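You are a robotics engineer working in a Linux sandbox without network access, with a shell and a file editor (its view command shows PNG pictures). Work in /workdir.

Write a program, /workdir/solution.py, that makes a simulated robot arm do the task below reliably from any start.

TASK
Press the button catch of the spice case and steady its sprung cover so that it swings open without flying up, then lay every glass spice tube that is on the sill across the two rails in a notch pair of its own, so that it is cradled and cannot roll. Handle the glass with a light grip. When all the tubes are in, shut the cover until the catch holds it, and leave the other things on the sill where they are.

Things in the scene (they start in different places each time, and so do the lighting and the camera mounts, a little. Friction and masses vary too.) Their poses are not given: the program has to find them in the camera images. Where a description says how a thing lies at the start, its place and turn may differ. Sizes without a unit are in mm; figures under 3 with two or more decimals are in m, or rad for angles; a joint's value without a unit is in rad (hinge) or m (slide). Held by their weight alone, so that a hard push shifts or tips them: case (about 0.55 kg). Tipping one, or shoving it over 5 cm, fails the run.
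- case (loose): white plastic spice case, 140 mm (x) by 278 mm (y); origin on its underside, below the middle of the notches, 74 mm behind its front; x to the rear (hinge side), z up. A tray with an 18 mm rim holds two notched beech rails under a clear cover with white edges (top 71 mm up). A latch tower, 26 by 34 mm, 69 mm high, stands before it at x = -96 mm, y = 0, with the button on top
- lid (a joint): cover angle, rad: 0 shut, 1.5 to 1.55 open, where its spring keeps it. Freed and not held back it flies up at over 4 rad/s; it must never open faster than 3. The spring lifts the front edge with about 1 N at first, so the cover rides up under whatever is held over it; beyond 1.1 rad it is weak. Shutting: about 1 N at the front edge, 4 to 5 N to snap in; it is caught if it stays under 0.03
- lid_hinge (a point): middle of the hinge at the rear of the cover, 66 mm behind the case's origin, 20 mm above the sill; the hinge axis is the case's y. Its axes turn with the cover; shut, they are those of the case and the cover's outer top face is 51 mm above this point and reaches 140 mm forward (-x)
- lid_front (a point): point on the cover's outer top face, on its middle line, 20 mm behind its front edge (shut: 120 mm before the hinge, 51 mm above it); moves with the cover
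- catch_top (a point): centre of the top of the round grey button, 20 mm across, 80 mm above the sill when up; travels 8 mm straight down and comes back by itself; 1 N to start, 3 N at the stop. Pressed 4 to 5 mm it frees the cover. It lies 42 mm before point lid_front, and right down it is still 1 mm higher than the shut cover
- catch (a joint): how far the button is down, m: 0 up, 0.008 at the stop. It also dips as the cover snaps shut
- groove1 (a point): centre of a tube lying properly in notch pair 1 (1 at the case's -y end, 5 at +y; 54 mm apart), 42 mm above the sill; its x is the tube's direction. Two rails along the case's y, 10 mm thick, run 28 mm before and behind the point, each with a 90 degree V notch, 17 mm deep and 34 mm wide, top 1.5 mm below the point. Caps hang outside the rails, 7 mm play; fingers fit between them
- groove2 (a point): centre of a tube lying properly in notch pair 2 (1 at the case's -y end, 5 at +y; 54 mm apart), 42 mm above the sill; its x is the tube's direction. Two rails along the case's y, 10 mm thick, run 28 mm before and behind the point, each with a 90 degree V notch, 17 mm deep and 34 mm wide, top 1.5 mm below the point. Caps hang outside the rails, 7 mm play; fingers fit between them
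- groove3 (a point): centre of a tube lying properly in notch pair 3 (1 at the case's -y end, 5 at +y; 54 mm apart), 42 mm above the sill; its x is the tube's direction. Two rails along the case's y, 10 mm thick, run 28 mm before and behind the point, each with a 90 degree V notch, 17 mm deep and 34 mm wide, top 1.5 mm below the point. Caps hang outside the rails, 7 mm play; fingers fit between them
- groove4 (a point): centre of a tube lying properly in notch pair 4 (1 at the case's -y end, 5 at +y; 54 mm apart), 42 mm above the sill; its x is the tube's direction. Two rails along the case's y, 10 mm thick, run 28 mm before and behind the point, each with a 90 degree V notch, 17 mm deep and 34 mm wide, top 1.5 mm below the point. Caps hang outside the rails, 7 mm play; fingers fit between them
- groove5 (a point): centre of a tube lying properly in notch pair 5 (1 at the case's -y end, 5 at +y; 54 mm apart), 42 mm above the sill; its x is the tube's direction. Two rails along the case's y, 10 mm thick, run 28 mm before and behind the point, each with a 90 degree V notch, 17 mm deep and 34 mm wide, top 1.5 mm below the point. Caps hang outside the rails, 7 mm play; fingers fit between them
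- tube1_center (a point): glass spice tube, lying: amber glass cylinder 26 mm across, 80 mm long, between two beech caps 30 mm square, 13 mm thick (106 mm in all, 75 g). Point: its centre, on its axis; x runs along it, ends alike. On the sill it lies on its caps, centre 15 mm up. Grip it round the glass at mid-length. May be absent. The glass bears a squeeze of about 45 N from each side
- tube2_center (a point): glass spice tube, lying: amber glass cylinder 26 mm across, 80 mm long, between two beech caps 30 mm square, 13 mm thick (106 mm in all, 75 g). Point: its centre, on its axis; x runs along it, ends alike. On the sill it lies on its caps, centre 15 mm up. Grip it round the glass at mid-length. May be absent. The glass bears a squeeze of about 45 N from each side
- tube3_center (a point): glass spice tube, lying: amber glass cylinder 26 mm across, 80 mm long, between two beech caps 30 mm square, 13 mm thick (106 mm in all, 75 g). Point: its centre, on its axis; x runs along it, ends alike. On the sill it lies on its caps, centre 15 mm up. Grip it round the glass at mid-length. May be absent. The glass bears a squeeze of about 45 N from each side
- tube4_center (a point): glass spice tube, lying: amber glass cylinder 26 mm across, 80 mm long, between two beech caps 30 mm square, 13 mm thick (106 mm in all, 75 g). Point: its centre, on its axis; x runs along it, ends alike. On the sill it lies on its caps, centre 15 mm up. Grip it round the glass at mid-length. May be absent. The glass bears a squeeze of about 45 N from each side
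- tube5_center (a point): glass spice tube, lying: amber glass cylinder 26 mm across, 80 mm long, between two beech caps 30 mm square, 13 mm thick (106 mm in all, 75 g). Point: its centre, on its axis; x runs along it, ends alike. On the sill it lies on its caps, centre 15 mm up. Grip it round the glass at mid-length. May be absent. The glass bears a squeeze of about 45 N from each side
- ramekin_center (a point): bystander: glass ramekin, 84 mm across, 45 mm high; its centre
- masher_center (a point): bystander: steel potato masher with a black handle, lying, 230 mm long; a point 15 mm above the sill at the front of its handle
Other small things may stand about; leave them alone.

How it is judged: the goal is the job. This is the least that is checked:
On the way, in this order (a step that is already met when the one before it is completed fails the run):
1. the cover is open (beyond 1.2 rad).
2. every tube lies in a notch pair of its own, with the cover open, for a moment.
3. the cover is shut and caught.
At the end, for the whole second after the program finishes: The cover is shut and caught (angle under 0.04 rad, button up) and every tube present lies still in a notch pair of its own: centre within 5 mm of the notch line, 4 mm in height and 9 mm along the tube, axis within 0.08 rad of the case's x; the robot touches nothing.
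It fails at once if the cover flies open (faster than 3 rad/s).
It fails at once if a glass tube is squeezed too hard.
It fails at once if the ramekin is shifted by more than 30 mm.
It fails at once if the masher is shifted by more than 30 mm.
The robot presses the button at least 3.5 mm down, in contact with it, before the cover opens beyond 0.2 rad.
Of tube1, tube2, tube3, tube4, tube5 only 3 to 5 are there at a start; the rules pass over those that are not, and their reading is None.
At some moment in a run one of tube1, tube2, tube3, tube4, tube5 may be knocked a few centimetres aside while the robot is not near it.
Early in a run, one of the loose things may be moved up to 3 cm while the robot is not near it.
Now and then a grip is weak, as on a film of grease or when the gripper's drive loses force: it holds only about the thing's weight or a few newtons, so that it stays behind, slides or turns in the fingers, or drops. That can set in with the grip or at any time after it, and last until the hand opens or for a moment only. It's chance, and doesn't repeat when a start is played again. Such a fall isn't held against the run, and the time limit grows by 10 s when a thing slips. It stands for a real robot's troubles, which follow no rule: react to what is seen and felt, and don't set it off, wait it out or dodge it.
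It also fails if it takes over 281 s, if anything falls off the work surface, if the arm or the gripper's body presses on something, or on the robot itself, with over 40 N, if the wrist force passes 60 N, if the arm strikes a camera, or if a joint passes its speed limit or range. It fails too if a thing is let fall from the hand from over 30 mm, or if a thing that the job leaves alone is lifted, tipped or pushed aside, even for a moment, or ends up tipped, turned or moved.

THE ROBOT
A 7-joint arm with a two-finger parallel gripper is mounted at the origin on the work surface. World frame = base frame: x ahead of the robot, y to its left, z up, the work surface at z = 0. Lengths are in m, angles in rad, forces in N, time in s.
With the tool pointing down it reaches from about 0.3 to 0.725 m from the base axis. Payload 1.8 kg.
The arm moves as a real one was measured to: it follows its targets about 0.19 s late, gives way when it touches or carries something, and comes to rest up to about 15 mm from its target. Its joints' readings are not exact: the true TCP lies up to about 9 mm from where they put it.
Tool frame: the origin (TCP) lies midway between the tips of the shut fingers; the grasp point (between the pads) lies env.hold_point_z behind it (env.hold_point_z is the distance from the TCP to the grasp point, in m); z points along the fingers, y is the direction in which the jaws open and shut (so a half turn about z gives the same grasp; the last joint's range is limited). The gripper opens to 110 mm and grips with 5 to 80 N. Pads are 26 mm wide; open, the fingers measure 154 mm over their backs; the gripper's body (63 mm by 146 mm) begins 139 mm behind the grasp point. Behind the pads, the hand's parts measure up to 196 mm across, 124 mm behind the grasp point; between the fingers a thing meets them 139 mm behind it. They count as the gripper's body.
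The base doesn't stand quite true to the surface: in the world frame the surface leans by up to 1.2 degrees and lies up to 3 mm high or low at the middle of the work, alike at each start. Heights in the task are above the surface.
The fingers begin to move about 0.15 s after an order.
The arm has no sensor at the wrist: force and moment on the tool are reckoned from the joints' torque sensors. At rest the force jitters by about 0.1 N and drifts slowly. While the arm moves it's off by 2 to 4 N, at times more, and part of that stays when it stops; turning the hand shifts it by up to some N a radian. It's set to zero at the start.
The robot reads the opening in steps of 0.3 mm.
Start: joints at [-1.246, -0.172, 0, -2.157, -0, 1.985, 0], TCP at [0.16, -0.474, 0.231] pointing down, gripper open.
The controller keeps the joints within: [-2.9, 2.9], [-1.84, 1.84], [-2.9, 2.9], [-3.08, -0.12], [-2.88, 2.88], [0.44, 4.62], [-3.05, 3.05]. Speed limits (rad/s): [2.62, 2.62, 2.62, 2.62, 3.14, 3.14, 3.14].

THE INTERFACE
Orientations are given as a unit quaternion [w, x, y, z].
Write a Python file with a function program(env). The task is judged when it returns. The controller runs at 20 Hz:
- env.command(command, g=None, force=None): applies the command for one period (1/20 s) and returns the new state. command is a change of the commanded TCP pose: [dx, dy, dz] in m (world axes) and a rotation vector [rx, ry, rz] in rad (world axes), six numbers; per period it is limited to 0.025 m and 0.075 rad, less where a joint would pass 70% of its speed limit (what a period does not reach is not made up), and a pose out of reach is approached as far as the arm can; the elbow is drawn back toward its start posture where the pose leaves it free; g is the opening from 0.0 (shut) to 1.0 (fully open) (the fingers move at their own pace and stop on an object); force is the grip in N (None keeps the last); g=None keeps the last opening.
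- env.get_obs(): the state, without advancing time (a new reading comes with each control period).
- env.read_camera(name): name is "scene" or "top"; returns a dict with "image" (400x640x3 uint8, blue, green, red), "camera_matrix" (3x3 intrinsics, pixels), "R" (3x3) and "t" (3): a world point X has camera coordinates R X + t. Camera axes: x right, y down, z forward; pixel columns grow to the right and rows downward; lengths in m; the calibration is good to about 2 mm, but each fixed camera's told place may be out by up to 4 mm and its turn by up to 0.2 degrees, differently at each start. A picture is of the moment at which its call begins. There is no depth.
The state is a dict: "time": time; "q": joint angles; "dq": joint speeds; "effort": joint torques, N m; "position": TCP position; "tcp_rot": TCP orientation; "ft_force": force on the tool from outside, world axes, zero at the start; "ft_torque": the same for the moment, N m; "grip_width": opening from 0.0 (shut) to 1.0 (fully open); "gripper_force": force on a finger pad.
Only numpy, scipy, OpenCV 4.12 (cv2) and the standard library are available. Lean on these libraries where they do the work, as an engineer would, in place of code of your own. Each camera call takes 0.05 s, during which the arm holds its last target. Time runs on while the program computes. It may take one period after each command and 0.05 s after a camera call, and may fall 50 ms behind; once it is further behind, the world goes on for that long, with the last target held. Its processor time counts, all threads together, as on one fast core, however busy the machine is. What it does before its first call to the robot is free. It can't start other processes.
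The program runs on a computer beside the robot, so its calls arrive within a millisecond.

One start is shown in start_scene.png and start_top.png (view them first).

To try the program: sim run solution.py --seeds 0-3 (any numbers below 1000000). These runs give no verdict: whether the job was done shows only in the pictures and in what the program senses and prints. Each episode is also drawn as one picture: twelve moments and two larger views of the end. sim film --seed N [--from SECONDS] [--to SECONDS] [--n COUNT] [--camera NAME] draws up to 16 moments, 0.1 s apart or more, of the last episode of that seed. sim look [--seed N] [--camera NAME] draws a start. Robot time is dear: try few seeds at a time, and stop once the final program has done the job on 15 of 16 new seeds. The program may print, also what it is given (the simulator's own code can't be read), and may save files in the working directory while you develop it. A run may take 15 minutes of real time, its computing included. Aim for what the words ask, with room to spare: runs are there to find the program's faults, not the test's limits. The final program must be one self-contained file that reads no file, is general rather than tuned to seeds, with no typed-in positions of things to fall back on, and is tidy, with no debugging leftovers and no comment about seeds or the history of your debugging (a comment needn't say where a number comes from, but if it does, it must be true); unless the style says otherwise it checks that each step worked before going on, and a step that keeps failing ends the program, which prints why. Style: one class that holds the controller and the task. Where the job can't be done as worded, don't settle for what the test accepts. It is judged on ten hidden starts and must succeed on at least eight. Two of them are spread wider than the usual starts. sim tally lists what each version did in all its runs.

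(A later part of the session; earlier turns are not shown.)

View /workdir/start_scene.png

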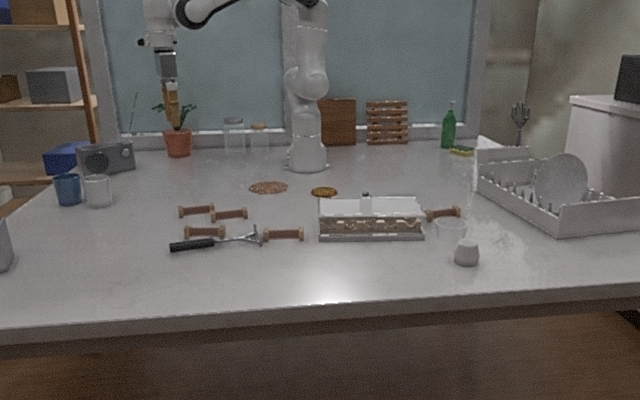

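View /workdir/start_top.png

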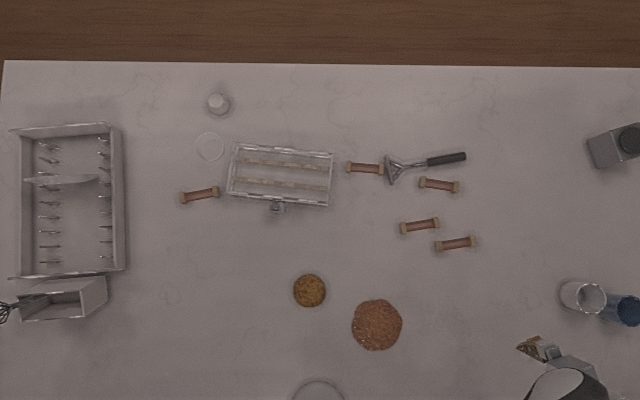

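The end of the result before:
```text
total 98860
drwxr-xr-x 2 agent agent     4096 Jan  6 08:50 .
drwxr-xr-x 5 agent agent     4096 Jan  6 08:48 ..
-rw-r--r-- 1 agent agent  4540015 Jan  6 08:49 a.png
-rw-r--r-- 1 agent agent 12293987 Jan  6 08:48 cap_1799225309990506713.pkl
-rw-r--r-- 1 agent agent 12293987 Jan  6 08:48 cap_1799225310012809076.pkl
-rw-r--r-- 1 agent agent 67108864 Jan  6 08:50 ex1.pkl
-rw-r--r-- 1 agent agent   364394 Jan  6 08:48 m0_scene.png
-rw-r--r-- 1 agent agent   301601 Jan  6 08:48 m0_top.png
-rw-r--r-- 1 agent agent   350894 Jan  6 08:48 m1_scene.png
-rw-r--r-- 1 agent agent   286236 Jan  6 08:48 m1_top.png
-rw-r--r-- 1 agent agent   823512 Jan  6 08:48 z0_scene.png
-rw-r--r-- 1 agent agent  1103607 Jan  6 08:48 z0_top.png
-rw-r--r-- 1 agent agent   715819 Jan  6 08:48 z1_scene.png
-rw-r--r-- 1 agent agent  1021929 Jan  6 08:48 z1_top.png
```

```bash
cd /workdir; cat > dev/rec.py <<'E'
import pickle,numpy as np,cv2
u=pickle._Unpickler(open('data/ex1.pkl','rb'))
try:u.load()
except Exception as e:print(repr(e))
ds=[v for v in u.memo.values() if isinstance(v,dict)]
log=[d for d in ds if 'cp' in d]; shots=[d for d in ds if 'tag' in d and 'scene' in d]
print(len(log),[s['tag'] for s in shots])
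pickle.dump((log,shots),open('data/ex1r.pkl','wb'))
rows=[]
for c in('top','scene'):
    r=[]
    for s in shots:
        k=s[c];X=k['camera_matrix']@(k['R']@s['obs']['position']+k['t']);u_,v=X[:2]/X[2]
        im=cv2.getRectSubPix(k['image'],(80,100),(u_,v-(25 if c=='scene' else -25)))
        im=cv2.resize(np.clip(im*1.5,0,255).astype(np.uint8),None,fx=4,fy=4,interpolation=cv2.INTER_CUBIC)
        cv2.circle(im,(160,200+(100 if c=='scene' else -100)),2,(0,0,255),-1); cv2.putText(im,s['tag'],(5,20),0,.7,(0,255,255),2);r.append(im)
    r=(r+[r[0]*0]*3)[:10]
    rows+= [np.hstack(r[:5]),np.hstack(r[5:])]
cv2.imwrite('data/a.png',np.vstack(rows))
E
python3 dev/rec.py; python3 -c "import matplotlib; print(matplotlib.__version__)"
```

View /workdir/data/a.png

```text
EOFError()
1090 ['start', 'a', 'b', 'c', 'd', 'e', 'f', 'g', 'h', 'touch']
Traceback (most recent call last):
  File "<string>", line 1, in <module>
    import matplotlib; print(matplotlib.__version__)
    ^^^^^^^^^^^^^^^^^
ModuleNotFoundError: No module named 'matplotlib'
```

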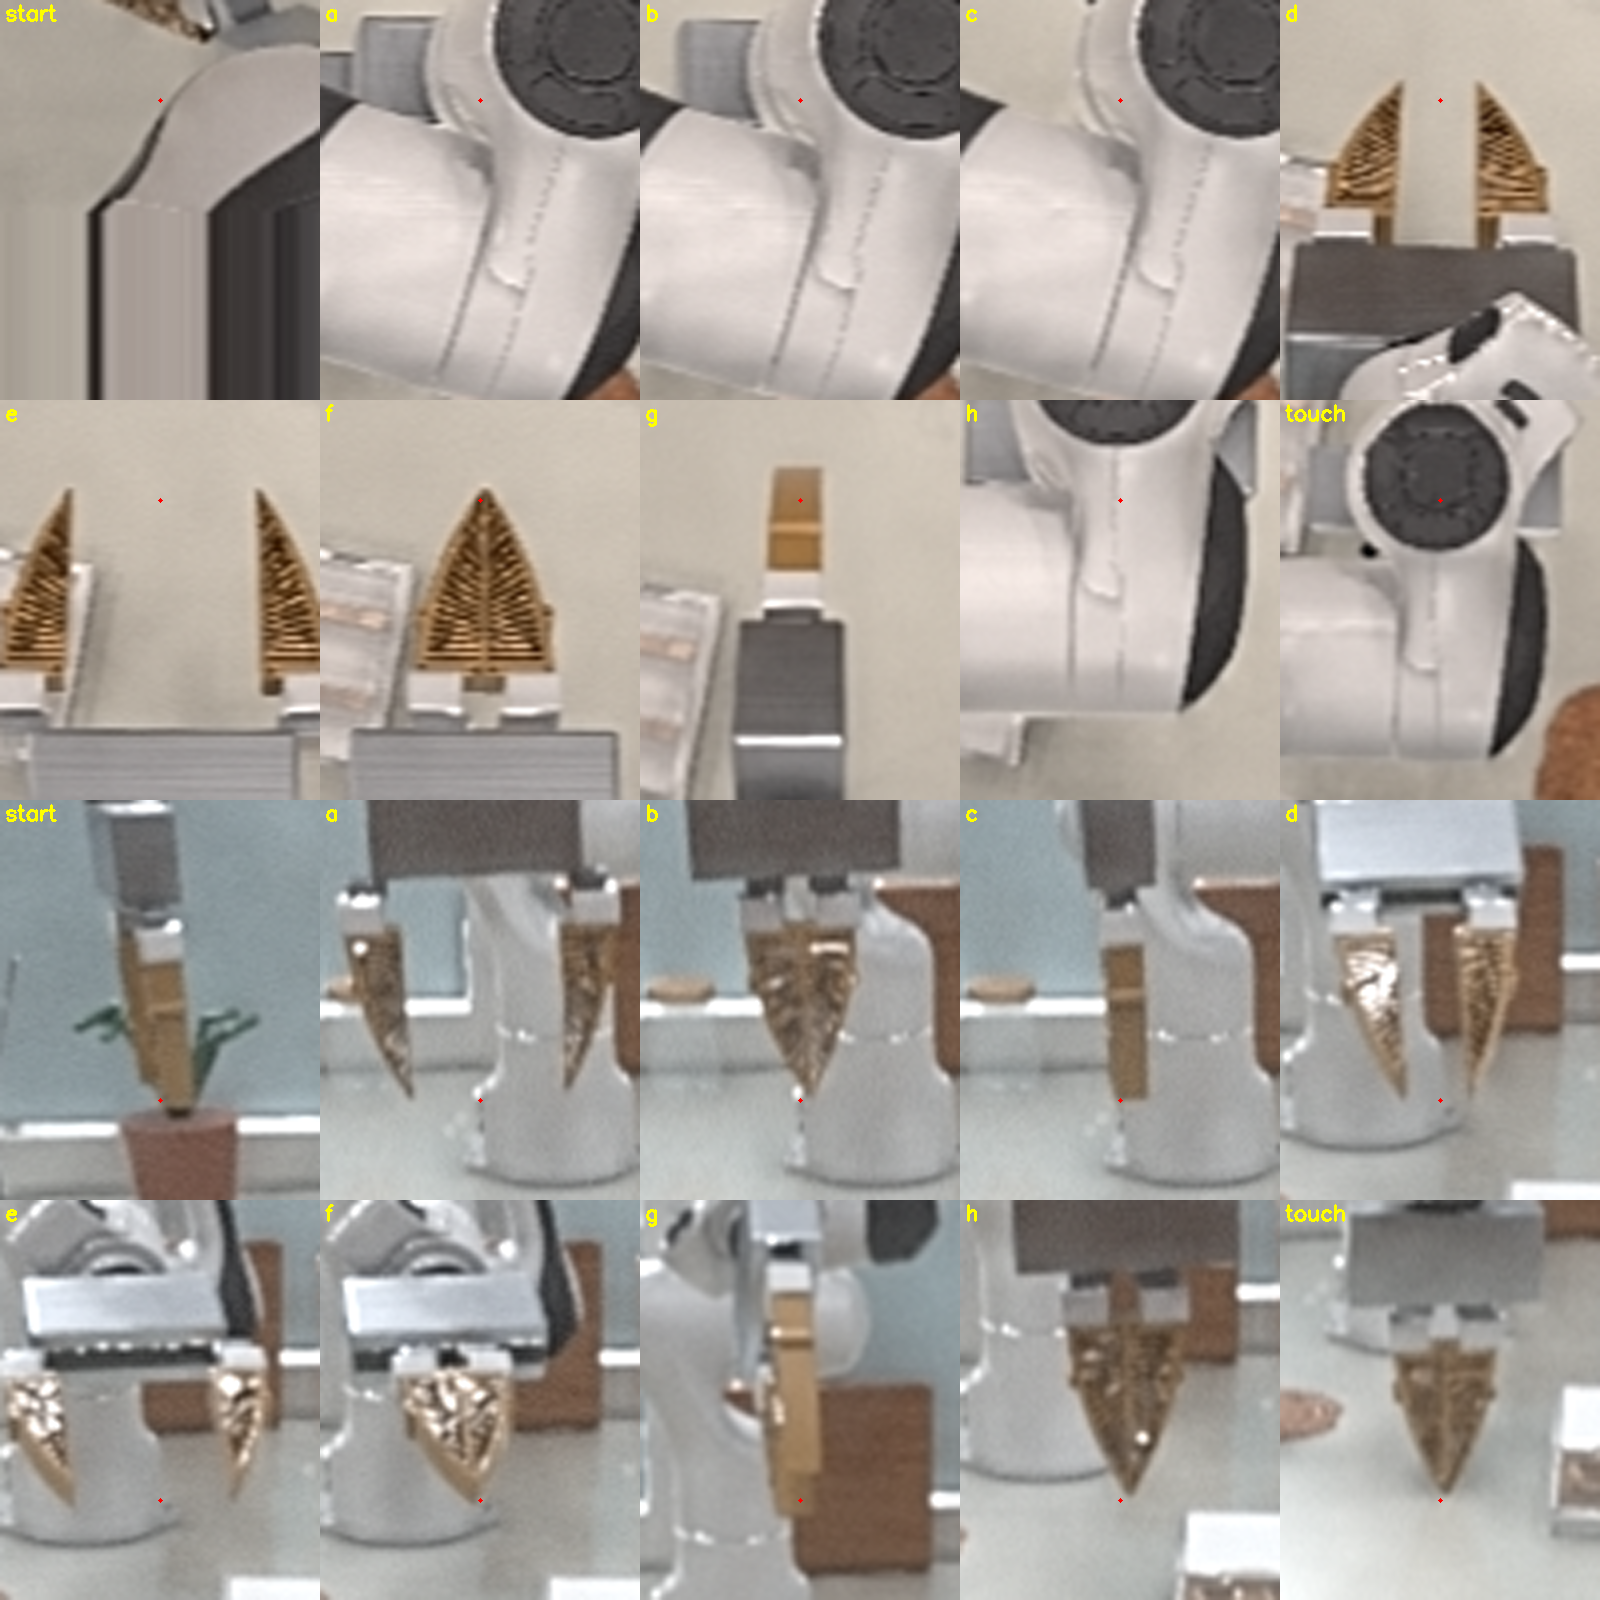

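```bash
cd /workdir; cat > dev/an1.py <<'E'
import pickle,numpy as np
from scipy.spatial.transform import Rotation as Ro
np.set_printoptions(precision=2,suppress=True,linewidth=200)
log,shots=pickle.load(open('data/ex1r.pkl','rb'))
DH=[(0,.333,0),(0,0,-1),(0,.316,1),(.0825,0,1),(-.0825,.384,-1),(0,0,1),(.088,0,1)]
def fk(q):
    T=np.eye(4)
    for (a,d,al),t in zip(DH,q):
        ca,sa=np.cos(al*np.pi/2),np.sin(al*np.pi/2);c,s=np.cos(t),np.sin(t)
        T=T@np.array([[c,-s,0,a],[s*ca,c*ca,-sa,-sa*d],[s*sa,c*sa,ca,ca*d],[0,0,0,1]])
    return T
for o in log[::200]:
    T=fk(o['q']);w,x,y,z=o['tcp_rot']
    print(1e3*T[:3,:3].T@(o['position']-T[:3,3]),Ro.from_matrix(T[:3,:3].T@Ro.from_quat([x,y,z,w]).as_matrix()).as_rotvec())
for i,o in enumerate(log):
    if (i<200 or 690<i<850) and i%3==0 or 620<i<=690 and i%2==0:
        w,x,y,z=o['tcp_rot']
        print(i,'%.2f'%o['time'],1e3*o['cp'],1e3*(o['position']-o['cp']),100*(Ro.from_quat([x,y,z,w])*Ro.from_quat(o['cq']).inv()).as_rotvec(),o['ft_force'],o['ft_torque'],'%.3f %.1f'%(o['grip_width'],o['gripper_force']))
E
python3 dev/an1.py
```

```text
[ -0.   -0.  348.3] [ 0. -0.  0.]
[ -0.   -0.  348.3] [ 0. -0. -0.]
[ -0.   -0.  348.3] [-0. -0.  0.]
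[  0.   -0.  348.3] [ 0.  0. -0.]
[ -0.   -0.  348.3] [ 0. -0.  0.]
[  0.   -0.  348.3] [0. 0. 0.]
0 0.35 [ 159.74 -473.28  230.73] [-0.24 -0.35  0.03] [-0.01 -0.   -0.1 ] [0.05 0.11 0.12] [-0.02  0.02 -0.01] 1.000 0.0
3 0.50 [ 163.44 -468.52  230.34] [-4.   -5.08  0.39] [ 0.01  0.   -1.7 ] [-0.03 -0.24  0.14] [-0.04  0.01 -0.  ] 1.000 0.0
6 0.65 [ 171.16 -458.6   229.53] [-10.24 -13.59   0.24] [ 0.19  0.1  -4.63] [-0.87 -0.97  1.04] [-0.17  0.08 -0.03] 1.000 0.0
9 0.80 [ 182.41 -444.12  228.33] [-14.43 -21.92  -1.39] [ 0.7   0.47 -7.21] [-2.26 -0.4   0.29] [-0.09  0.33  0.01] 1.000 0.0
12 0.95 [ 196.73 -425.72  226.82] [-17.21 -28.16  -2.29] [ 1.12  0.98 -9.01] [-2.2  -2.15 -0.08] [-0.32  0.34 -0.05] 1.000 0.0
15 1.10 [ 213.61 -404.    225.03] [-20.12 -32.81  -1.64] [  1.18   1.58 -10.38] [-2.77 -1.43 -0.6 ] [-0.26  0.46 -0.02] 1.000 0.0
18 1.25 [ 232.59 -379.6   223.02] [-23.11 -36.16  -0.4 ] [  1.05   2.16 -11.48] [-3.35 -2.16  0.34] [-0.39  0.5  -0.04] 1.000 0.0
21 1.40 [ 253.17 -353.13  220.84] [-24.98 -37.88   0.52] [  1.08   2.41 -12.38] [-3.9   0.51 -1.29] [0.04 0.68 0.1 ] 1.000 0.0
24 1.55 [ 274.88 -325.21  218.54] [-26.3  -38.5    1.13] [  1.12   2.58 -13.04] [-5.01 -1.21 -0.68] [-0.23  0.84  0.07] 1.000 0.0
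27 1.70 [ 297.23 -296.46  216.18] [-27.32 -38.35   1.52] [  1.09   2.73 -13.45] [-6.56 -1.77 -0.27] [-0.32  1.1   0.11] 1.000 0.0
30 1.85 [ 319.74 -267.51  213.79] [-27.78 -37.97   1.78] [  0.85   2.75 -13.61] [-5.88 -1.58 -0.35] [-0.35  1.    0.12] 1.000 0.0
33 2.00 [ 341.94 -238.97  211.44] [-27.87 -37.08   1.88] [  0.53   2.69 -13.51] [-7.58 -1.3  -1.45] [-0.26  1.3   0.22] 1.000 0.0
36 2.15 [ 363.32 -211.47  209.18] [-27.59 -35.67   1.88] [  0.19   2.59 -13.17] [-8.05 -1.23 -1.  ] [-0.25  1.36  0.25] 1.000 0.0
39 2.30 [ 383.42 -185.62  207.05] [-27.29 -33.6    2.33] [ -0.27   2.36 -12.58] [-9.07 -1.47 -0.63] [-0.28  1.53  0.32] 1.000 0.0
42 2.45 [ 401.76 -162.04  205.11] [-27.56 -30.76   3.51] [ -0.93   1.92 -11.76] [-9.   -2.51 -0.08] [-0.45  1.52  0.3 ] 1.000 0.0
45 2.60 [ 417.84 -141.36  203.41] [-28.11 -27.22   2.47] [ -1.5    1.55 -10.66] [-9.12 -3.35 -0.84] [-0.61  1.56  0.31] 1.000 0.0
48 2.75 [ 431.19 -124.2   201.99] [-27.46 -23.     0.67] [-1.7   1.36 -9.33] [-10.59  -4.3   -0.36] [-0.72  1.78  0.35] 1.000 0.0
51 2.90 [ 441.32 -111.17  200.92] [-24.07 -17.9   -0.07] [-1.47  1.12 -7.78] [-9.48 -4.28 -0.49] [-0.71  1.67  0.36] 1.000 0.0
54 3.05 [ 447.75 -102.9   200.24] [-19.11 -11.62  -0.58] [-0.97  0.92 -5.98] [-8.58 -4.26 -1.46] [-0.76  1.52  0.34] 1.000 0.0
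57 3.20 [ 450. -100.  200.] [-13.21  -4.05  -1.38] [-0.47  0.86 -3.88] [-10.67  -5.4   -0.48] [-0.93  1.83  0.44] 1.000 0.0
60 3.35 [ 450. -100.  200.] [-8.84  1.9  -2.24] [-0.07  0.91 -2.41] [-10.96  -5.07   0.25] [-0.88  1.9   0.48] 1.000 0.0
63 3.50 [ 450. -100.  200.] [-7.6   3.36 -2.45] [ 0.38  0.87 -2.14] [-12.01  -4.74   0.23] [-0.83  2.07  0.53] 1.000 0.0
66 3.65 [ 450. -100.  200.] [-7.46  3.22 -2.27] [ 0.77  0.75 -2.21] [-12.1   -4.78  -0.37] [-0.85  2.07  0.53] 1.000 0.0
69 3.80 [ 450. -100.  200.] [-7.46  3.13 -2.05] [ 0.9   0.69 -2.04] [-11.93  -4.75  -0.69] [-0.85  2.04  0.54] 1.000 0.0
72 3.95 [ 450. -100.  200.] [-7.47  3.31 -1.95] [ 0.97  0.68 -1.76] [-11.95  -4.76  -0.63] [-0.86  2.06  0.54] 1.000 0.0
75 4.40 [ 450. -100.  200.] [-7.54  3.51 -2.05] [ 1.11  0.7  -1.34] [-11.84  -4.46  -0.58] [-0.83  2.01  0.53] 1.000 0.0
78 4.55 [ 450. -100.  200.] [-7.56  3.48 -2.  ] [ 1.11  0.7  -1.21] [-11.53  -4.44  -0.44] [-0.83  1.99  0.52] 0.766 0.0
81 4.70 [ 450. -100.  200.] [-7.61  3.39 -1.93] [ 1.15  0.69 -1.02] [-11.77  -4.24  -0.55] [-0.81  2.01  0.54] 0.213 0.0
84 4.85 [ 450. -100.  200.] [-7.64  3.34 -1.88] [ 1.19  0.68 -0.82] [-11.55  -4.77  -0.82] [-0.83  2.    0.53] 0.009 0.0
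87 5.00 [ 450. -100.  200.] [-7.7   3.35 -1.91] [ 1.24  0.69 -0.62] [-11.85  -4.44  -0.85] [-0.84  2.03  0.54] 0.003 0.0
90 5.15 [ 450. -100.  200.] [-7.71  3.34 -1.9 ] [ 1.29  0.68 -0.43] [-11.83  -4.62  -0.79] [-0.85  2.02  0.54] 0.003 0.0
93 5.30 [ 450. -100.  200.] [-7.73  3.3  -1.91] [ 1.32  0.68 -0.26] [-11.58  -4.56  -0.81] [-0.87  2.    0.54] 0.003 0.0
96 5.45 [ 450. -100.  200.] [-7.74  3.33 -1.91] [ 1.37  0.68 -0.09] [-11.7   -4.77  -0.56] [-0.88  1.99  0.53] 0.003 0.0
99 5.60 [ 450. -100.  200.] [-7.73  3.31 -1.9 ] [1.4  0.67 0.07] [-11.82  -5.09  -0.86] [-0.87  2.01  0.54] 0.003 0.0
102 6.05 [ 450. -100.  200.] [-7.73  3.38 -1.96] [1.47 0.66 0.82] [-11.55  -4.98  -0.67] [-0.89  1.97  0.53] 0.003 0.0
105 6.20 [ 450. -100.  200.] [-7.72  3.35 -1.93] [1.52 0.63 3.11] [-10.99  -4.77  -0.72] [-0.89  1.9   0.51] 0.240 0.0
108 6.35 [ 450. -100.  200.] [-7.76  3.23 -1.91] [1.56 0.6  5.64] [-10.41  -4.03  -0.64] [-0.77  1.8   0.48] 0.394 0.0
111 6.50 [ 450. -100.  200.] [-7.77  3.23 -1.94] [1.57 0.59 7.99] [-10.47  -4.11  -0.06] [-0.76  1.81  0.48] 0.400 0.0
114 6.65 [ 450. -100.  200.] [-7.73  3.27 -1.91] [ 1.57  0.57 10.06] [-10.07  -3.45  -0.52] [-0.62  1.71  0.44] 0.400 0.0
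117 6.80 [ 450. -100.  200.] [-7.77  3.29 -1.95] [ 1.58  0.57 11.85] [-10.71  -2.43  -0.8 ] [-0.49  1.85  0.47] 0.400 0.0
120 6.95 [ 450. -100.  200.] [-7.74  3.29 -1.92] [ 1.58  0.54 13.33] [-9.8  -2.38  0.15] [-0.43  1.66  0.4 ] 0.400 0.0
123 7.10 [ 450. -100.  200.] [-7.77  3.3  -1.95] [ 1.59  0.54 14.52] [-9.16 -1.26 -0.43] [-0.29  1.57  0.37] 0.400 0.0
126 7.25 [ 450. -100.  200.] [-7.75  3.29 -1.94] [ 1.59  0.53 15.39] [-6.9  -1.49 -1.78] [-0.33  1.2   0.23] 0.400 0.0
129 7.40 [ 450. -100.  200.] [-7.78  3.29 -1.96] [ 1.59  0.53 15.97] [-6.23 -1.81 -0.57] [-0.33  1.07  0.16] 0.400 0.0
132 7.55 [ 450. -100.  200.] [-7.77  3.32 -1.98] [ 1.59  0.53 16.25] [-4.92  0.22 -0.35] [-0.01  0.83  0.17] 0.400 0.0
135 7.70 [ 450. -100.  200.] [-7.7   3.61 -2.  ] [ 1.57  0.54 16.23] [-3.99  0.24 -0.91] [0.01 0.68 0.13] 0.400 0.0
138 7.85 [ 450. -100.  200.] [-7.66  3.86 -2.05] [ 1.49  0.59 15.9 ] [-2.84 -0.2  -0.14] [-0.06  0.43  0.05] 0.400 0.0
141 8.00 [ 450. -100.  200.] [-7.74  3.68 -2.15] [ 1.39  0.64 15.23] [-2.79 -0.09  0.14] [-0.06  0.43  0.04] 0.400 0.0
144 8.15 [ 450. -100.  200.] [-7.82  3.4  -2.18] [ 1.31  0.68 14.24] [-1.32  0.49 -0.01] [0.03 0.18 0.02] 0.400 0.0
147 8.30 [ 450. -100.  200.] [-7.85  3.2  -2.2 ] [ 1.25  0.71 12.92] [-1.17 -0.12  0.45] [-0.06  0.15 -0.  ] 0.400 0.0
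150 8.45 [ 450. -100.  200.] [-7.89  3.16 -2.25] [ 1.22  0.74 11.3 ] [-0.16  0.15  0.55] [-0.03 -0.03 -0.01] 0.400 0.0
153 8.60 [ 450. -100.  200.] [-7.86  3.15 -2.22] [1.21 0.74 9.36] [ 1.01 -0.69 -0.62] [-0.16 -0.2  -0.03] 0.400 0.0
156 8.75 [ 450. -100.  200.] [-7.89  3.17 -2.25] [1.2  0.76 7.09] [ 1.39 -0.19 -0.81] [-0.07 -0.3   0.  ] 0.400 0.0
159 8.90 [ 450. -100.  200.] [-7.87  3.15 -2.25] [1.19 0.78 4.49] [ 1.41 -0.43 -0.58] [-0.12 -0.32 -0.  ] 0.400 0.0
162 9.05 [ 450. -100.  200.] [-7.89  3.16 -2.31] [1.18 0.8  2.1 ] [ 0.96 -1.61 -0.6 ] [-0.29 -0.2  -0.06] 0.400 0.0
165 9.20 [ 450. -100.  200.] [-7.88  3.17 -2.33] [1.18 0.81 1.22] [ 1.16 -1.57 -0.09] [-0.32 -0.27 -0.06] 0.400 0.0
168 9.35 [ 450. -100.  200.] [-7.94  3.08 -2.37] [1.2  0.82 0.9 ] [ 1.62 -1.38  0.06] [-0.28 -0.33 -0.04] 0.400 0.0
171 9.50 [ 450. -100.  200.] [-7.96  2.98 -2.34] [1.32 0.79 0.76] [ 1.34 -1.36 -0.4 ] [-0.27 -0.31 -0.05] 0.400 0.0
174 9.65 [ 450. -100.  200.] [-7.95  3.04 -2.31] [1.39 0.77 0.72] [ 1.27 -1.75 -0.01] [-0.32 -0.29 -0.06] 0.400 0.0
177 10.10 [450.07 -99.93 200.  ] [-8.02  3.23 -2.37] [1.47 0.83 0.61] [ 1.27 -2.09  0.24] [-0.39 -0.3  -0.07] 0.400 0.0
180 10.25 [451.06 -98.94 200.  ] [-9.    2.21 -2.34] [ 2.02  1.47 -0.75] [ 1.19 -2.16  0.34] [-0.42 -0.29 -0.07] 0.400 0.0
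183 10.40 [453.14 -96.86 200.  ] [-9.48  0.34 -1.91] [ 2.78  2.46 -3.12] [ 0.83 -1.48 -0.09] [-0.29 -0.2  -0.04] 0.400 0.0
186 10.55 [456.19 -93.81 200.  ] [-8.12 -1.34 -0.9 ] [ 3.47  3.47 -5.97] [-0.09 -0.88 -0.43] [-0.16  0.04 -0.05] 0.400 0.0
189 10.70 [460.11 -89.89 200.  ] [-5.61 -2.56 -0.9 ] [ 4.18  4.46 -8.66] [ 0.96 -0.96  0.42] [-0.15 -0.13 -0.05] 0.400 0.0
192 10.85 [464.78 -85.22 200.  ] [-4.02 -3.77 -2.84] [  4.98   5.48 -10.49] [-0.17 -0.48  0.77] [-0.03  0.04 -0.04] 0.400 0.0
195 11.00 [470.09 -79.91 200.  ] [-3.72 -5.13 -4.09] [  5.65   6.24 -11.92] [ 0.26 -0.79 -1.89] [ 0.02  0.23 -0.04] 0.400 0.0
198 11.15 [475.93 -74.07 200.  ] [-3.94 -6.34 -4.18] [  6.17   6.71 -13.07] [-1.63 -1.47 -1.73] [-0.03  0.58 -0.13] 0.400 0.0
622 34.15 [544.09 -10.45 130.  ] [-51.99  -8.82   4.81] [-1.58 -2.94  0.09] [-11.2   -3.61  -0.29] [-0.59  2.05  0.45] 0.003 0.0
624 34.25 [567.68  -8.64 130.  ] [-53.61  -9.44   5.02] [-1.61 -2.93  0.35] [-11.55  -4.69   0.06] [-0.74  2.04  0.44] 0.003 0.0
626 34.35 [590.74  -6.87 130.  ] [-53.78  -9.85   4.9 ] [-1.62 -2.83  0.63] [-9.62 -5.18 -0.7 ] [-0.87  1.79  0.36] 0.003 0.0
628 34.45 [612.59  -5.19 130.  ] [-52.56 -10.14   4.47] [-1.62 -2.66  0.89] [-12.77  -4.76  -0.09] [-0.77  2.26  0.51] 0.003 0.0
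630 34.55 [632.53  -3.65 130.  ] [-49.86 -10.29   3.86] [-1.6  -2.48  1.14] [-12.28  -4.87   0.7 ] [-0.76  2.18  0.49] 0.003 0.0
632 34.65 [649.87  -2.32 130.  ] [-45.72 -10.3    3.11] [-1.56 -2.27  1.34] [-10.82  -3.58   0.81] [-0.53  1.94  0.46] 0.003 0.0
634 34.75 [663.9   -1.24 130.  ] [-40.01 -10.19   2.27] [-1.54 -2.07  1.41] [-10.98  -4.82  -0.47] [-0.81  2.    0.46] 0.003 0.0
636 34.85 [673.94  -0.47 130.  ] [-32.81  -9.79   1.22] [-1.52 -1.84  1.44] [-11.    -4.47  -0.75] [-0.77  2.    0.48] 0.003 0.0
638 34.95 [679.3   -0.05 130.  ] [-23.87  -9.15   0.09] [-1.51 -1.65  1.45] [-10.23  -4.1   -1.15] [-0.71  1.86  0.46] 0.003 0.0
640 35.05 [680.     0.   128.14] [-13.86  -8.35   0.66] [-1.51 -1.47  1.47] [-10.62  -3.87  -0.72] [-0.65  1.91  0.48] 0.003 0.0
642 35.15 [680.     0.   115.39] [-7.14 -7.91 11.84] [-1.51 -1.35  1.47] [-10.7   -4.19  -1.15] [-0.75  1.93  0.47] 0.003 0.0
644 35.25 [680.     0.    95.44] [-4.82 -7.79 27.56] [-1.51 -1.04  1.48] [-10.4   -4.53   2.22] [-0.7   1.77  0.44] 0.003 0.0
646 35.35 [680.     0.    74.04] [-6.82 -7.76 39.03] [-1.48  0.14  1.48] [-9.62 -4.23  2.64] [-0.63  1.66  0.39] 0.003 0.0
648 35.45 [680.     0.    56.97] [-5.98 -7.63 40.27] [-1.46  0.62  1.51] [-10.46  -3.6    1.78] [-0.56  1.76  0.46] 0.003 0.0
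650 35.55 [680.   0.  50.] [-5.2  -7.48 26.71] [-1.42  0.96  1.55] [-10.46  -4.23   1.53] [-0.63  1.76  0.44] 0.003 0.0
652 35.65 [680.   0.  50.] [-5.56 -7.34  7.55] [-1.38  1.46  1.57] [-9.14 -4.11 -1.23] [-0.65  1.52  0.38] 0.003 0.0
654 35.75 [680.   0.  50.] [-5.87 -7.23 -3.81] [-1.35  1.86  1.58] [-10.64  -4.51  -0.04] [-0.63  1.78  0.46] 0.003 0.0
656 35.85 [680.   0.  50.] [-5.65 -7.19 -6.66] [-1.34  1.88  1.57] [-12.11  -4.77   1.05] [-0.68  2.04  0.53] 0.003 0.0
658 35.95 [680.   0.  50.] [-4.82 -7.21 -6.11] [-1.34  1.64  1.56] [-11.77  -4.55   1.75] [-0.7   1.97  0.52] 0.003 0.0
660 36.05 [680.   0.  50.] [-4.48 -7.21 -5.97] [-1.35  1.54  1.57] [-11.62  -4.98   1.74] [-0.69  1.96  0.5 ] 0.003 0.0
662 36.15 [680.   0.  50.] [-4.44 -7.22 -6.  ] [-1.35  1.53  1.56] [-11.81  -4.76   2.01] [-0.68  1.95  0.5 ] 0.003 0.0
664 36.25 [680.   0.  50.] [-4.4  -7.21 -5.95] [-1.35  1.51  1.57] [-11.43  -4.73   2.02] [-0.68  1.95  0.49] 0.003 0.0
666 36.35 [680.   0.  50.] [-4.38 -7.23 -5.94] [-1.35  1.51  1.56] [-11.63  -4.88   1.92] [-0.68  1.95  0.5 ] 0.003 0.0
668 36.45 [680.   0.  48.] [-4.39 -7.23 -3.96] [-1.35  1.51  1.56] [-11.55  -4.77   1.86] [-0.67  1.95  0.5 ] 0.003 0.0
670 36.55 [680.   0.  46.] [-4.31 -7.2  -1.94] [-1.35  1.49  1.56] [-11.49  -4.5    1.88] [-0.68  1.95  0.5 ] 0.003 0.0
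672 36.65 [680.   0.  44.] [-4.15 -7.2   0.12] [-1.35  1.44  1.57] [-11.92  -4.56   1.64] [-0.67  2.01  0.51] 0.003 0.0
674 36.75 [680.   0.  42.] [-3.93 -7.23  2.17] [-1.35  1.38  1.56] [-12.09  -4.79   1.6 ] [-0.69  2.03  0.52] 0.003 0.0
676 36.85 [680.   0.  40.] [-3.77 -7.18  4.14] [-1.35  1.33  1.57] [-11.89  -4.47   2.17] [-0.65  1.99  0.51] 0.003 0.0
678 36.95 [680.   0.  38.] [-3.65 -7.21  5.52] [-1.35  1.28  1.57] [-11.12  -4.1    2.25] [-0.6   1.93  0.49] 0.003 0.0
680 37.05 [680.   0.  36.] [-3.69 -7.16  6.01] [-1.34  1.27  1.58] [-10.91  -4.61   1.35] [-0.7   1.85  0.47] 0.003 0.0
682 37.15 [680.   0.  34.] [-3.75 -7.15  5.9 ] [-1.34  1.28  1.58] [-10.57  -4.68   2.6 ] [-0.63  1.76  0.45] 0.003 0.0
684 37.25 [680.   0.  32.] [-3.87 -7.14  5.53] [-1.33  1.31  1.58] [-10.01  -5.42   2.28] [-0.78  1.68  0.42] 0.003 0.0
686 37.35 [680.   0.  30.] [-3.87 -7.13  5.28] [-1.33  1.32  1.58] [-10.21  -5.54   1.96] [-0.83  1.67  0.4 ] 0.003 0.0
688 37.45 [680.   0.  28.] [-3.87 -7.09  5.15] [-1.32  1.33  1.59] [-9.36 -5.29  2.22] [-0.78  1.54  0.38] 0.003 0.0
690 37.55 [680.   0.  26.] [-3.86 -7.06  5.15] [-1.32  1.34  1.6 ] [-9.4  -5.22  2.05] [-0.76  1.61  0.41] 0.003 0.0
693 37.70 [680.   0.  23.] [-3.8  -7.09  5.27] [-1.31  1.32  1.59] [-10.52  -5.39   1.8 ] [-0.78  1.75  0.44] 0.003 0.0
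696 37.85 [680.   0.  20.] [-3.81 -7.04  5.32] [-1.31  1.33  1.6 ] [-10.11  -5.05   2.3 ] [-0.7   1.69  0.43] 0.003 0.0
699 38.00 [680.   0.  17.] [-3.82 -7.    5.32] [-1.3   1.33  1.62] [-10.23  -4.28   1.55] [-0.63  1.76  0.45] 0.003 0.0
702 38.15 [680.   0.  14.] [-3.82 -6.99  5.32] [-1.29  1.33  1.61] [-9.93 -5.26  1.28] [-0.8   1.68  0.41] 0.003 0.0
705 38.30 [680.   0.  11.] [-3.8  -6.92  5.34] [-1.29  1.33  1.62] [-8.67 -4.97  0.89] [-0.79  1.49  0.37] 0.003 0.0
708 38.45 [680.   0.   8.] [-3.79 -6.9   5.34] [-1.28  1.33  1.62] [-9.01 -4.9   1.24] [-0.77  1.5   0.37] 0.003 0.0
711 38.60 [680.   0.   5.] [-3.8  -6.87  5.35] [-1.27  1.33  1.62] [-9.66 -4.38  1.  ] [-0.69  1.62  0.41] 0.003 0.0
714 38.75 [680.   0.   2.] [-3.8  -6.8   5.34] [-1.26  1.33  1.63] [-9.01 -3.94  0.87] [-0.61  1.53  0.38] 0.003 0.0
717 38.90 [680.   0.  -1.] [-3.79 -6.82  5.37] [-1.26  1.33  1.63] [-9.15 -4.23  1.93] [-0.64  1.55  0.38] 0.003 0.6
720 39.05 [680.   0.  -4.] [-3.67 -6.8   7.97] [-1.26  1.3   1.63] [-10.7   -3.64   5.44] [-0.56  2.1   0.4 ] 0.003 2.0
723 39.20 [680.   0.  -7.] [-3.67 -6.79 10.96] [-1.25  1.3   1.63] [-11.16  -3.18   5.22] [-0.48  2.13  0.42] 0.003 2.3
726 39.35 [680.   0. -10.] [-3.67 -6.78 13.81] [-1.25  1.27  1.63] [-11.5   -3.24   6.89] [-0.48  2.27  0.44] 0.003 3.1
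729 39.50 [680.   0. -13.] [-3.68 -6.79 16.67] [-1.26  1.25  1.63] [-12.03  -3.16   8.81] [-0.48  2.42  0.42] 0.003 4.0
732 39.65 [680.   0. -15.] [-3.66 -6.8  18.57] [-1.26  1.22  1.63] [-12.51  -3.08  10.44] [-0.44  2.6   0.43] 0.003 4.8
735 39.80 [680.   0. -15.] [-3.7  -6.8  18.51] [-1.26  1.23  1.63] [-12.56  -2.86  10.91] [-0.44  2.64  0.43] 0.003 5.0
738 39.95 [680.   0. -15.] [-3.69 -6.84 18.49] [-1.26  1.22  1.62] [-12.4   -3.03  11.15] [-0.44  2.63  0.42] 0.003 5.1
741 40.40 [680.     0.   -10.52] [-3.69 -6.8  14.01] [-1.25  1.22  1.63] [-12.29  -3.04  10.99] [-0.45  2.65  0.43] 0.003 5.1
744 40.55 [680.     0.     9.84] [-3.56 -6.79 -6.07] [-1.26  1.18  1.63] [-12.2   -2.96   7.74] [-0.42  2.59  0.42] 0.003 3.6
747 40.70 [680.     0.    40.47] [ -2.55  -6.77 -34.71] [-1.26  0.89  1.63] [-10.38  -2.94  -1.14] [-0.44  1.79  0.44] 0.003 0.0
750 40.85 [680.     0.    74.53] [  1.68  -6.92 -54.21] [-1.29 -0.11  1.6 ] [-11.03  -2.76  -3.66] [-0.55  1.92  0.49] 0.003 0.0
753 41.00 [680.     0.   105.16] [  4.62  -7.2  -52.08] [-1.37 -0.61  1.52] [-10.16  -4.47  -2.31] [-0.83  1.8   0.43] 0.003 0.0
756 41.15 [680.     0.   125.52] [  5.5   -7.38 -34.37] [-1.41 -1.11  1.41] [-9.31 -4.39 -1.64] [-0.88  1.67  0.37] 0.003 0.0
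759 41.30 [679.72   0.39 130.  ] [  4.73  -7.7  -10.69] [-1.42 -1.43  1.33] [-9.56 -4.72 -0.66] [-0.9   1.72  0.38] 0.003 0.0
762 41.45 [675.65   6.05 130.  ] [  7.45 -12.93  -0.46] [-1.41 -1.48  1.35] [-9.27 -3.93 -1.02] [-0.71  1.67  0.37] 0.003 0.0
765 41.60 [667.26  17.73 130.  ] [ 14.28 -21.25  -1.53] [-1.4  -1.12  1.37] [-8.94 -4.7  -0.55] [-0.81  1.6   0.37] 0.003 0.0
768 41.75 [655.17  34.54 130.  ] [ 21.48 -27.76  -5.07] [-1.27 -0.24  1.37] [-8.93 -5.74 -0.01] [-0.95  1.55  0.38] 0.003 0.0
771 41.90 [640.02  55.62 130.  ] [ 25.71 -31.29  -7.22] [-1.04  1.    1.41] [-8.51 -5.85 -0.75] [-0.94  1.47  0.37] 0.003 0.0
774 42.05 [622.45  80.08 130.  ] [ 29.59 -33.09  -6.62] [-0.77  1.52  1.44] [-9.15 -6.28 -1.78] [-1.13  1.58  0.39] 0.003 0.0
777 42.20 [603.07 107.03 130.  ] [ 32.47 -33.93  -5.45] [-0.49  1.67  1.46] [-8.89 -4.97 -1.  ] [-0.9   1.48  0.39] 0.003 0.0
780 42.35 [582.54 135.6  130.  ] [ 33.69 -34.2   -4.86] [-0.28  1.82  1.47] [-9.42 -5.86  0.25] [-0.95  1.59  0.41] 0.003 0.0
783 42.50 [561.48 164.9  130.  ] [ 33.52 -33.88  -4.69] [-0.15  1.97  1.47] [-8.97 -6.06  0.28] [-0.98  1.47  0.38] 0.003 0.0
786 42.65 [540.52 194.05 130.  ] [ 32.22 -32.9   -4.6 ] [-0.12  2.09  1.49] [-8.33 -5.34 -0.57] [-0.88  1.39  0.36] 0.003 0.0
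789 42.80 [520.31 222.18 130.  ] [ 29.97 -31.31  -4.39] [-0.16  2.15  1.51] [-9.86 -3.86  0.27] [-0.63  1.66  0.45] 0.003 0.0
792 42.95 [501.46 248.4  130.  ] [ 26.96 -29.25  -4.2 ] [-0.28  2.15  1.53] [-9.53 -5.27 -0.08] [-0.91  1.6   0.41] 0.003 0.0
795 43.10 [484.63 271.82 130.  ] [ 23.41 -26.45  -3.96] [-0.41  2.1   1.54] [-9.2  -6.03 -0.18] [-0.97  1.55  0.4 ] 0.003 0.0
798 43.25 [470.43 291.58 130.  ] [ 19.35 -22.82  -3.75] [-0.52  2.02  1.52] [-8.82 -4.09  0.03] [-0.67  1.46  0.36] 0.003 0.0
801 43.40 [459.5  306.78 130.  ] [ 14.78 -18.24  -3.66] [-0.62  1.96  1.48] [-9.01 -5.34 -0.39] [-0.86  1.52  0.38] 0.003 0.0
804 43.55 [452.48 316.55 130.  ] [  9.73 -12.56  -3.61] [-0.7   1.9   1.44] [-10.44  -4.94  -0.71] [-0.85  1.75  0.43] 0.003 0.0
807 43.70 [450. 320. 130.] [ 4.3  -5.82 -3.59] [-0.76  1.85  1.36] [-10.01  -4.51  -0.02] [-0.77  1.65  0.41] 0.003 0.0
810 43.85 [450.   320.   115.39] [ 0.59 -0.92 10.71] [-0.76  1.79  1.34] [-9.53 -4.77 -0.02] [-0.83  1.61  0.4 ] 0.003 0.0
813 44.00 [450.   320.    84.56] [-0.08 -0.64 35.47] [-0.37  1.24  1.16] [-9.77 -5.21  2.76] [-0.8   1.65  0.41] 0.003 0.0
816 44.15 [450.   320.    56.97] [-1.6  -2.24 41.74] [0.15 1.03 0.82] [-10.03  -3.65   0.87] [-0.59  1.7   0.45] 0.003 0.0
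819 44.30 [450. 320.  50.] [-4.08 -3.1  18.47] [0.35 1.62 0.58] [-17.61  -6.1   37.27] [-0.77  4.18  0.5 ] 0.003 24.6
822 44.45 [450. 320.  50.] [ 0.26 -0.59 20.28] [0.96 0.44 0.5 ] [-12.05  -4.57   9.71] [-0.62  2.15  0.48] 0.003 6.1
825 44.60 [450. 320.  50.] [ 0.8  -0.16 20.23] [0.99 0.21 0.55] [-12.21  -4.93  11.4 ] [-0.96  2.37  0.5 ] 0.003 6.0
828 44.75 [450. 320.  50.] [ 0.79 -0.19 20.13] [0.89 0.15 0.59] [-13.03  -5.03  12.41] [-1.03  2.52  0.5 ] 0.003 6.3
831 44.90 [450. 320.  50.] [ 0.84 -0.21 20.08] [0.8  0.08 0.63] [-12.91  -5.28  13.44] [-1.03  2.56  0.48] 0.003 6.8
834 45.05 [450. 320.  50.] [ 0.82 -0.2  20.01] [0.72 0.03 0.69] [-12.69  -5.48  13.81] [-1.07  2.61  0.48] 0.003 7.1
837 45.20 [450. 320.  47.] [ 0.88 -0.19 22.98] [ 0.65 -0.03  0.73] [-12.97  -5.8   14.14] [-1.11  2.72  0.47] 0.003 7.4
840 45.35 [450. 320.  44.] [ 0.88 -0.18 25.94] [ 0.58 -0.08  0.77] [-13.65  -5.85  15.  ] [-1.15  2.87  0.47] 0.003 7.7
843 45.50 [450. 320.  41.] [ 0.96 -0.18 28.9 ] [ 0.51 -0.14  0.81] [-14.04  -6.06  15.34] [-1.2   2.98  0.47] 0.003 8.0
846 45.65 [450. 320.  38.] [ 0.94 -0.15 31.75] [ 0.46 -0.21  0.85] [-14.48  -6.13  16.96] [-1.29  3.18  0.48] 0.003 8.9
849 45.80 [450. 320.  35.] [ 0.97 -0.13 34.63] [ 0.42 -0.28  0.89] [-15.3   -6.7   19.39] [-1.38  3.4   0.48] 0.003 9.9
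```

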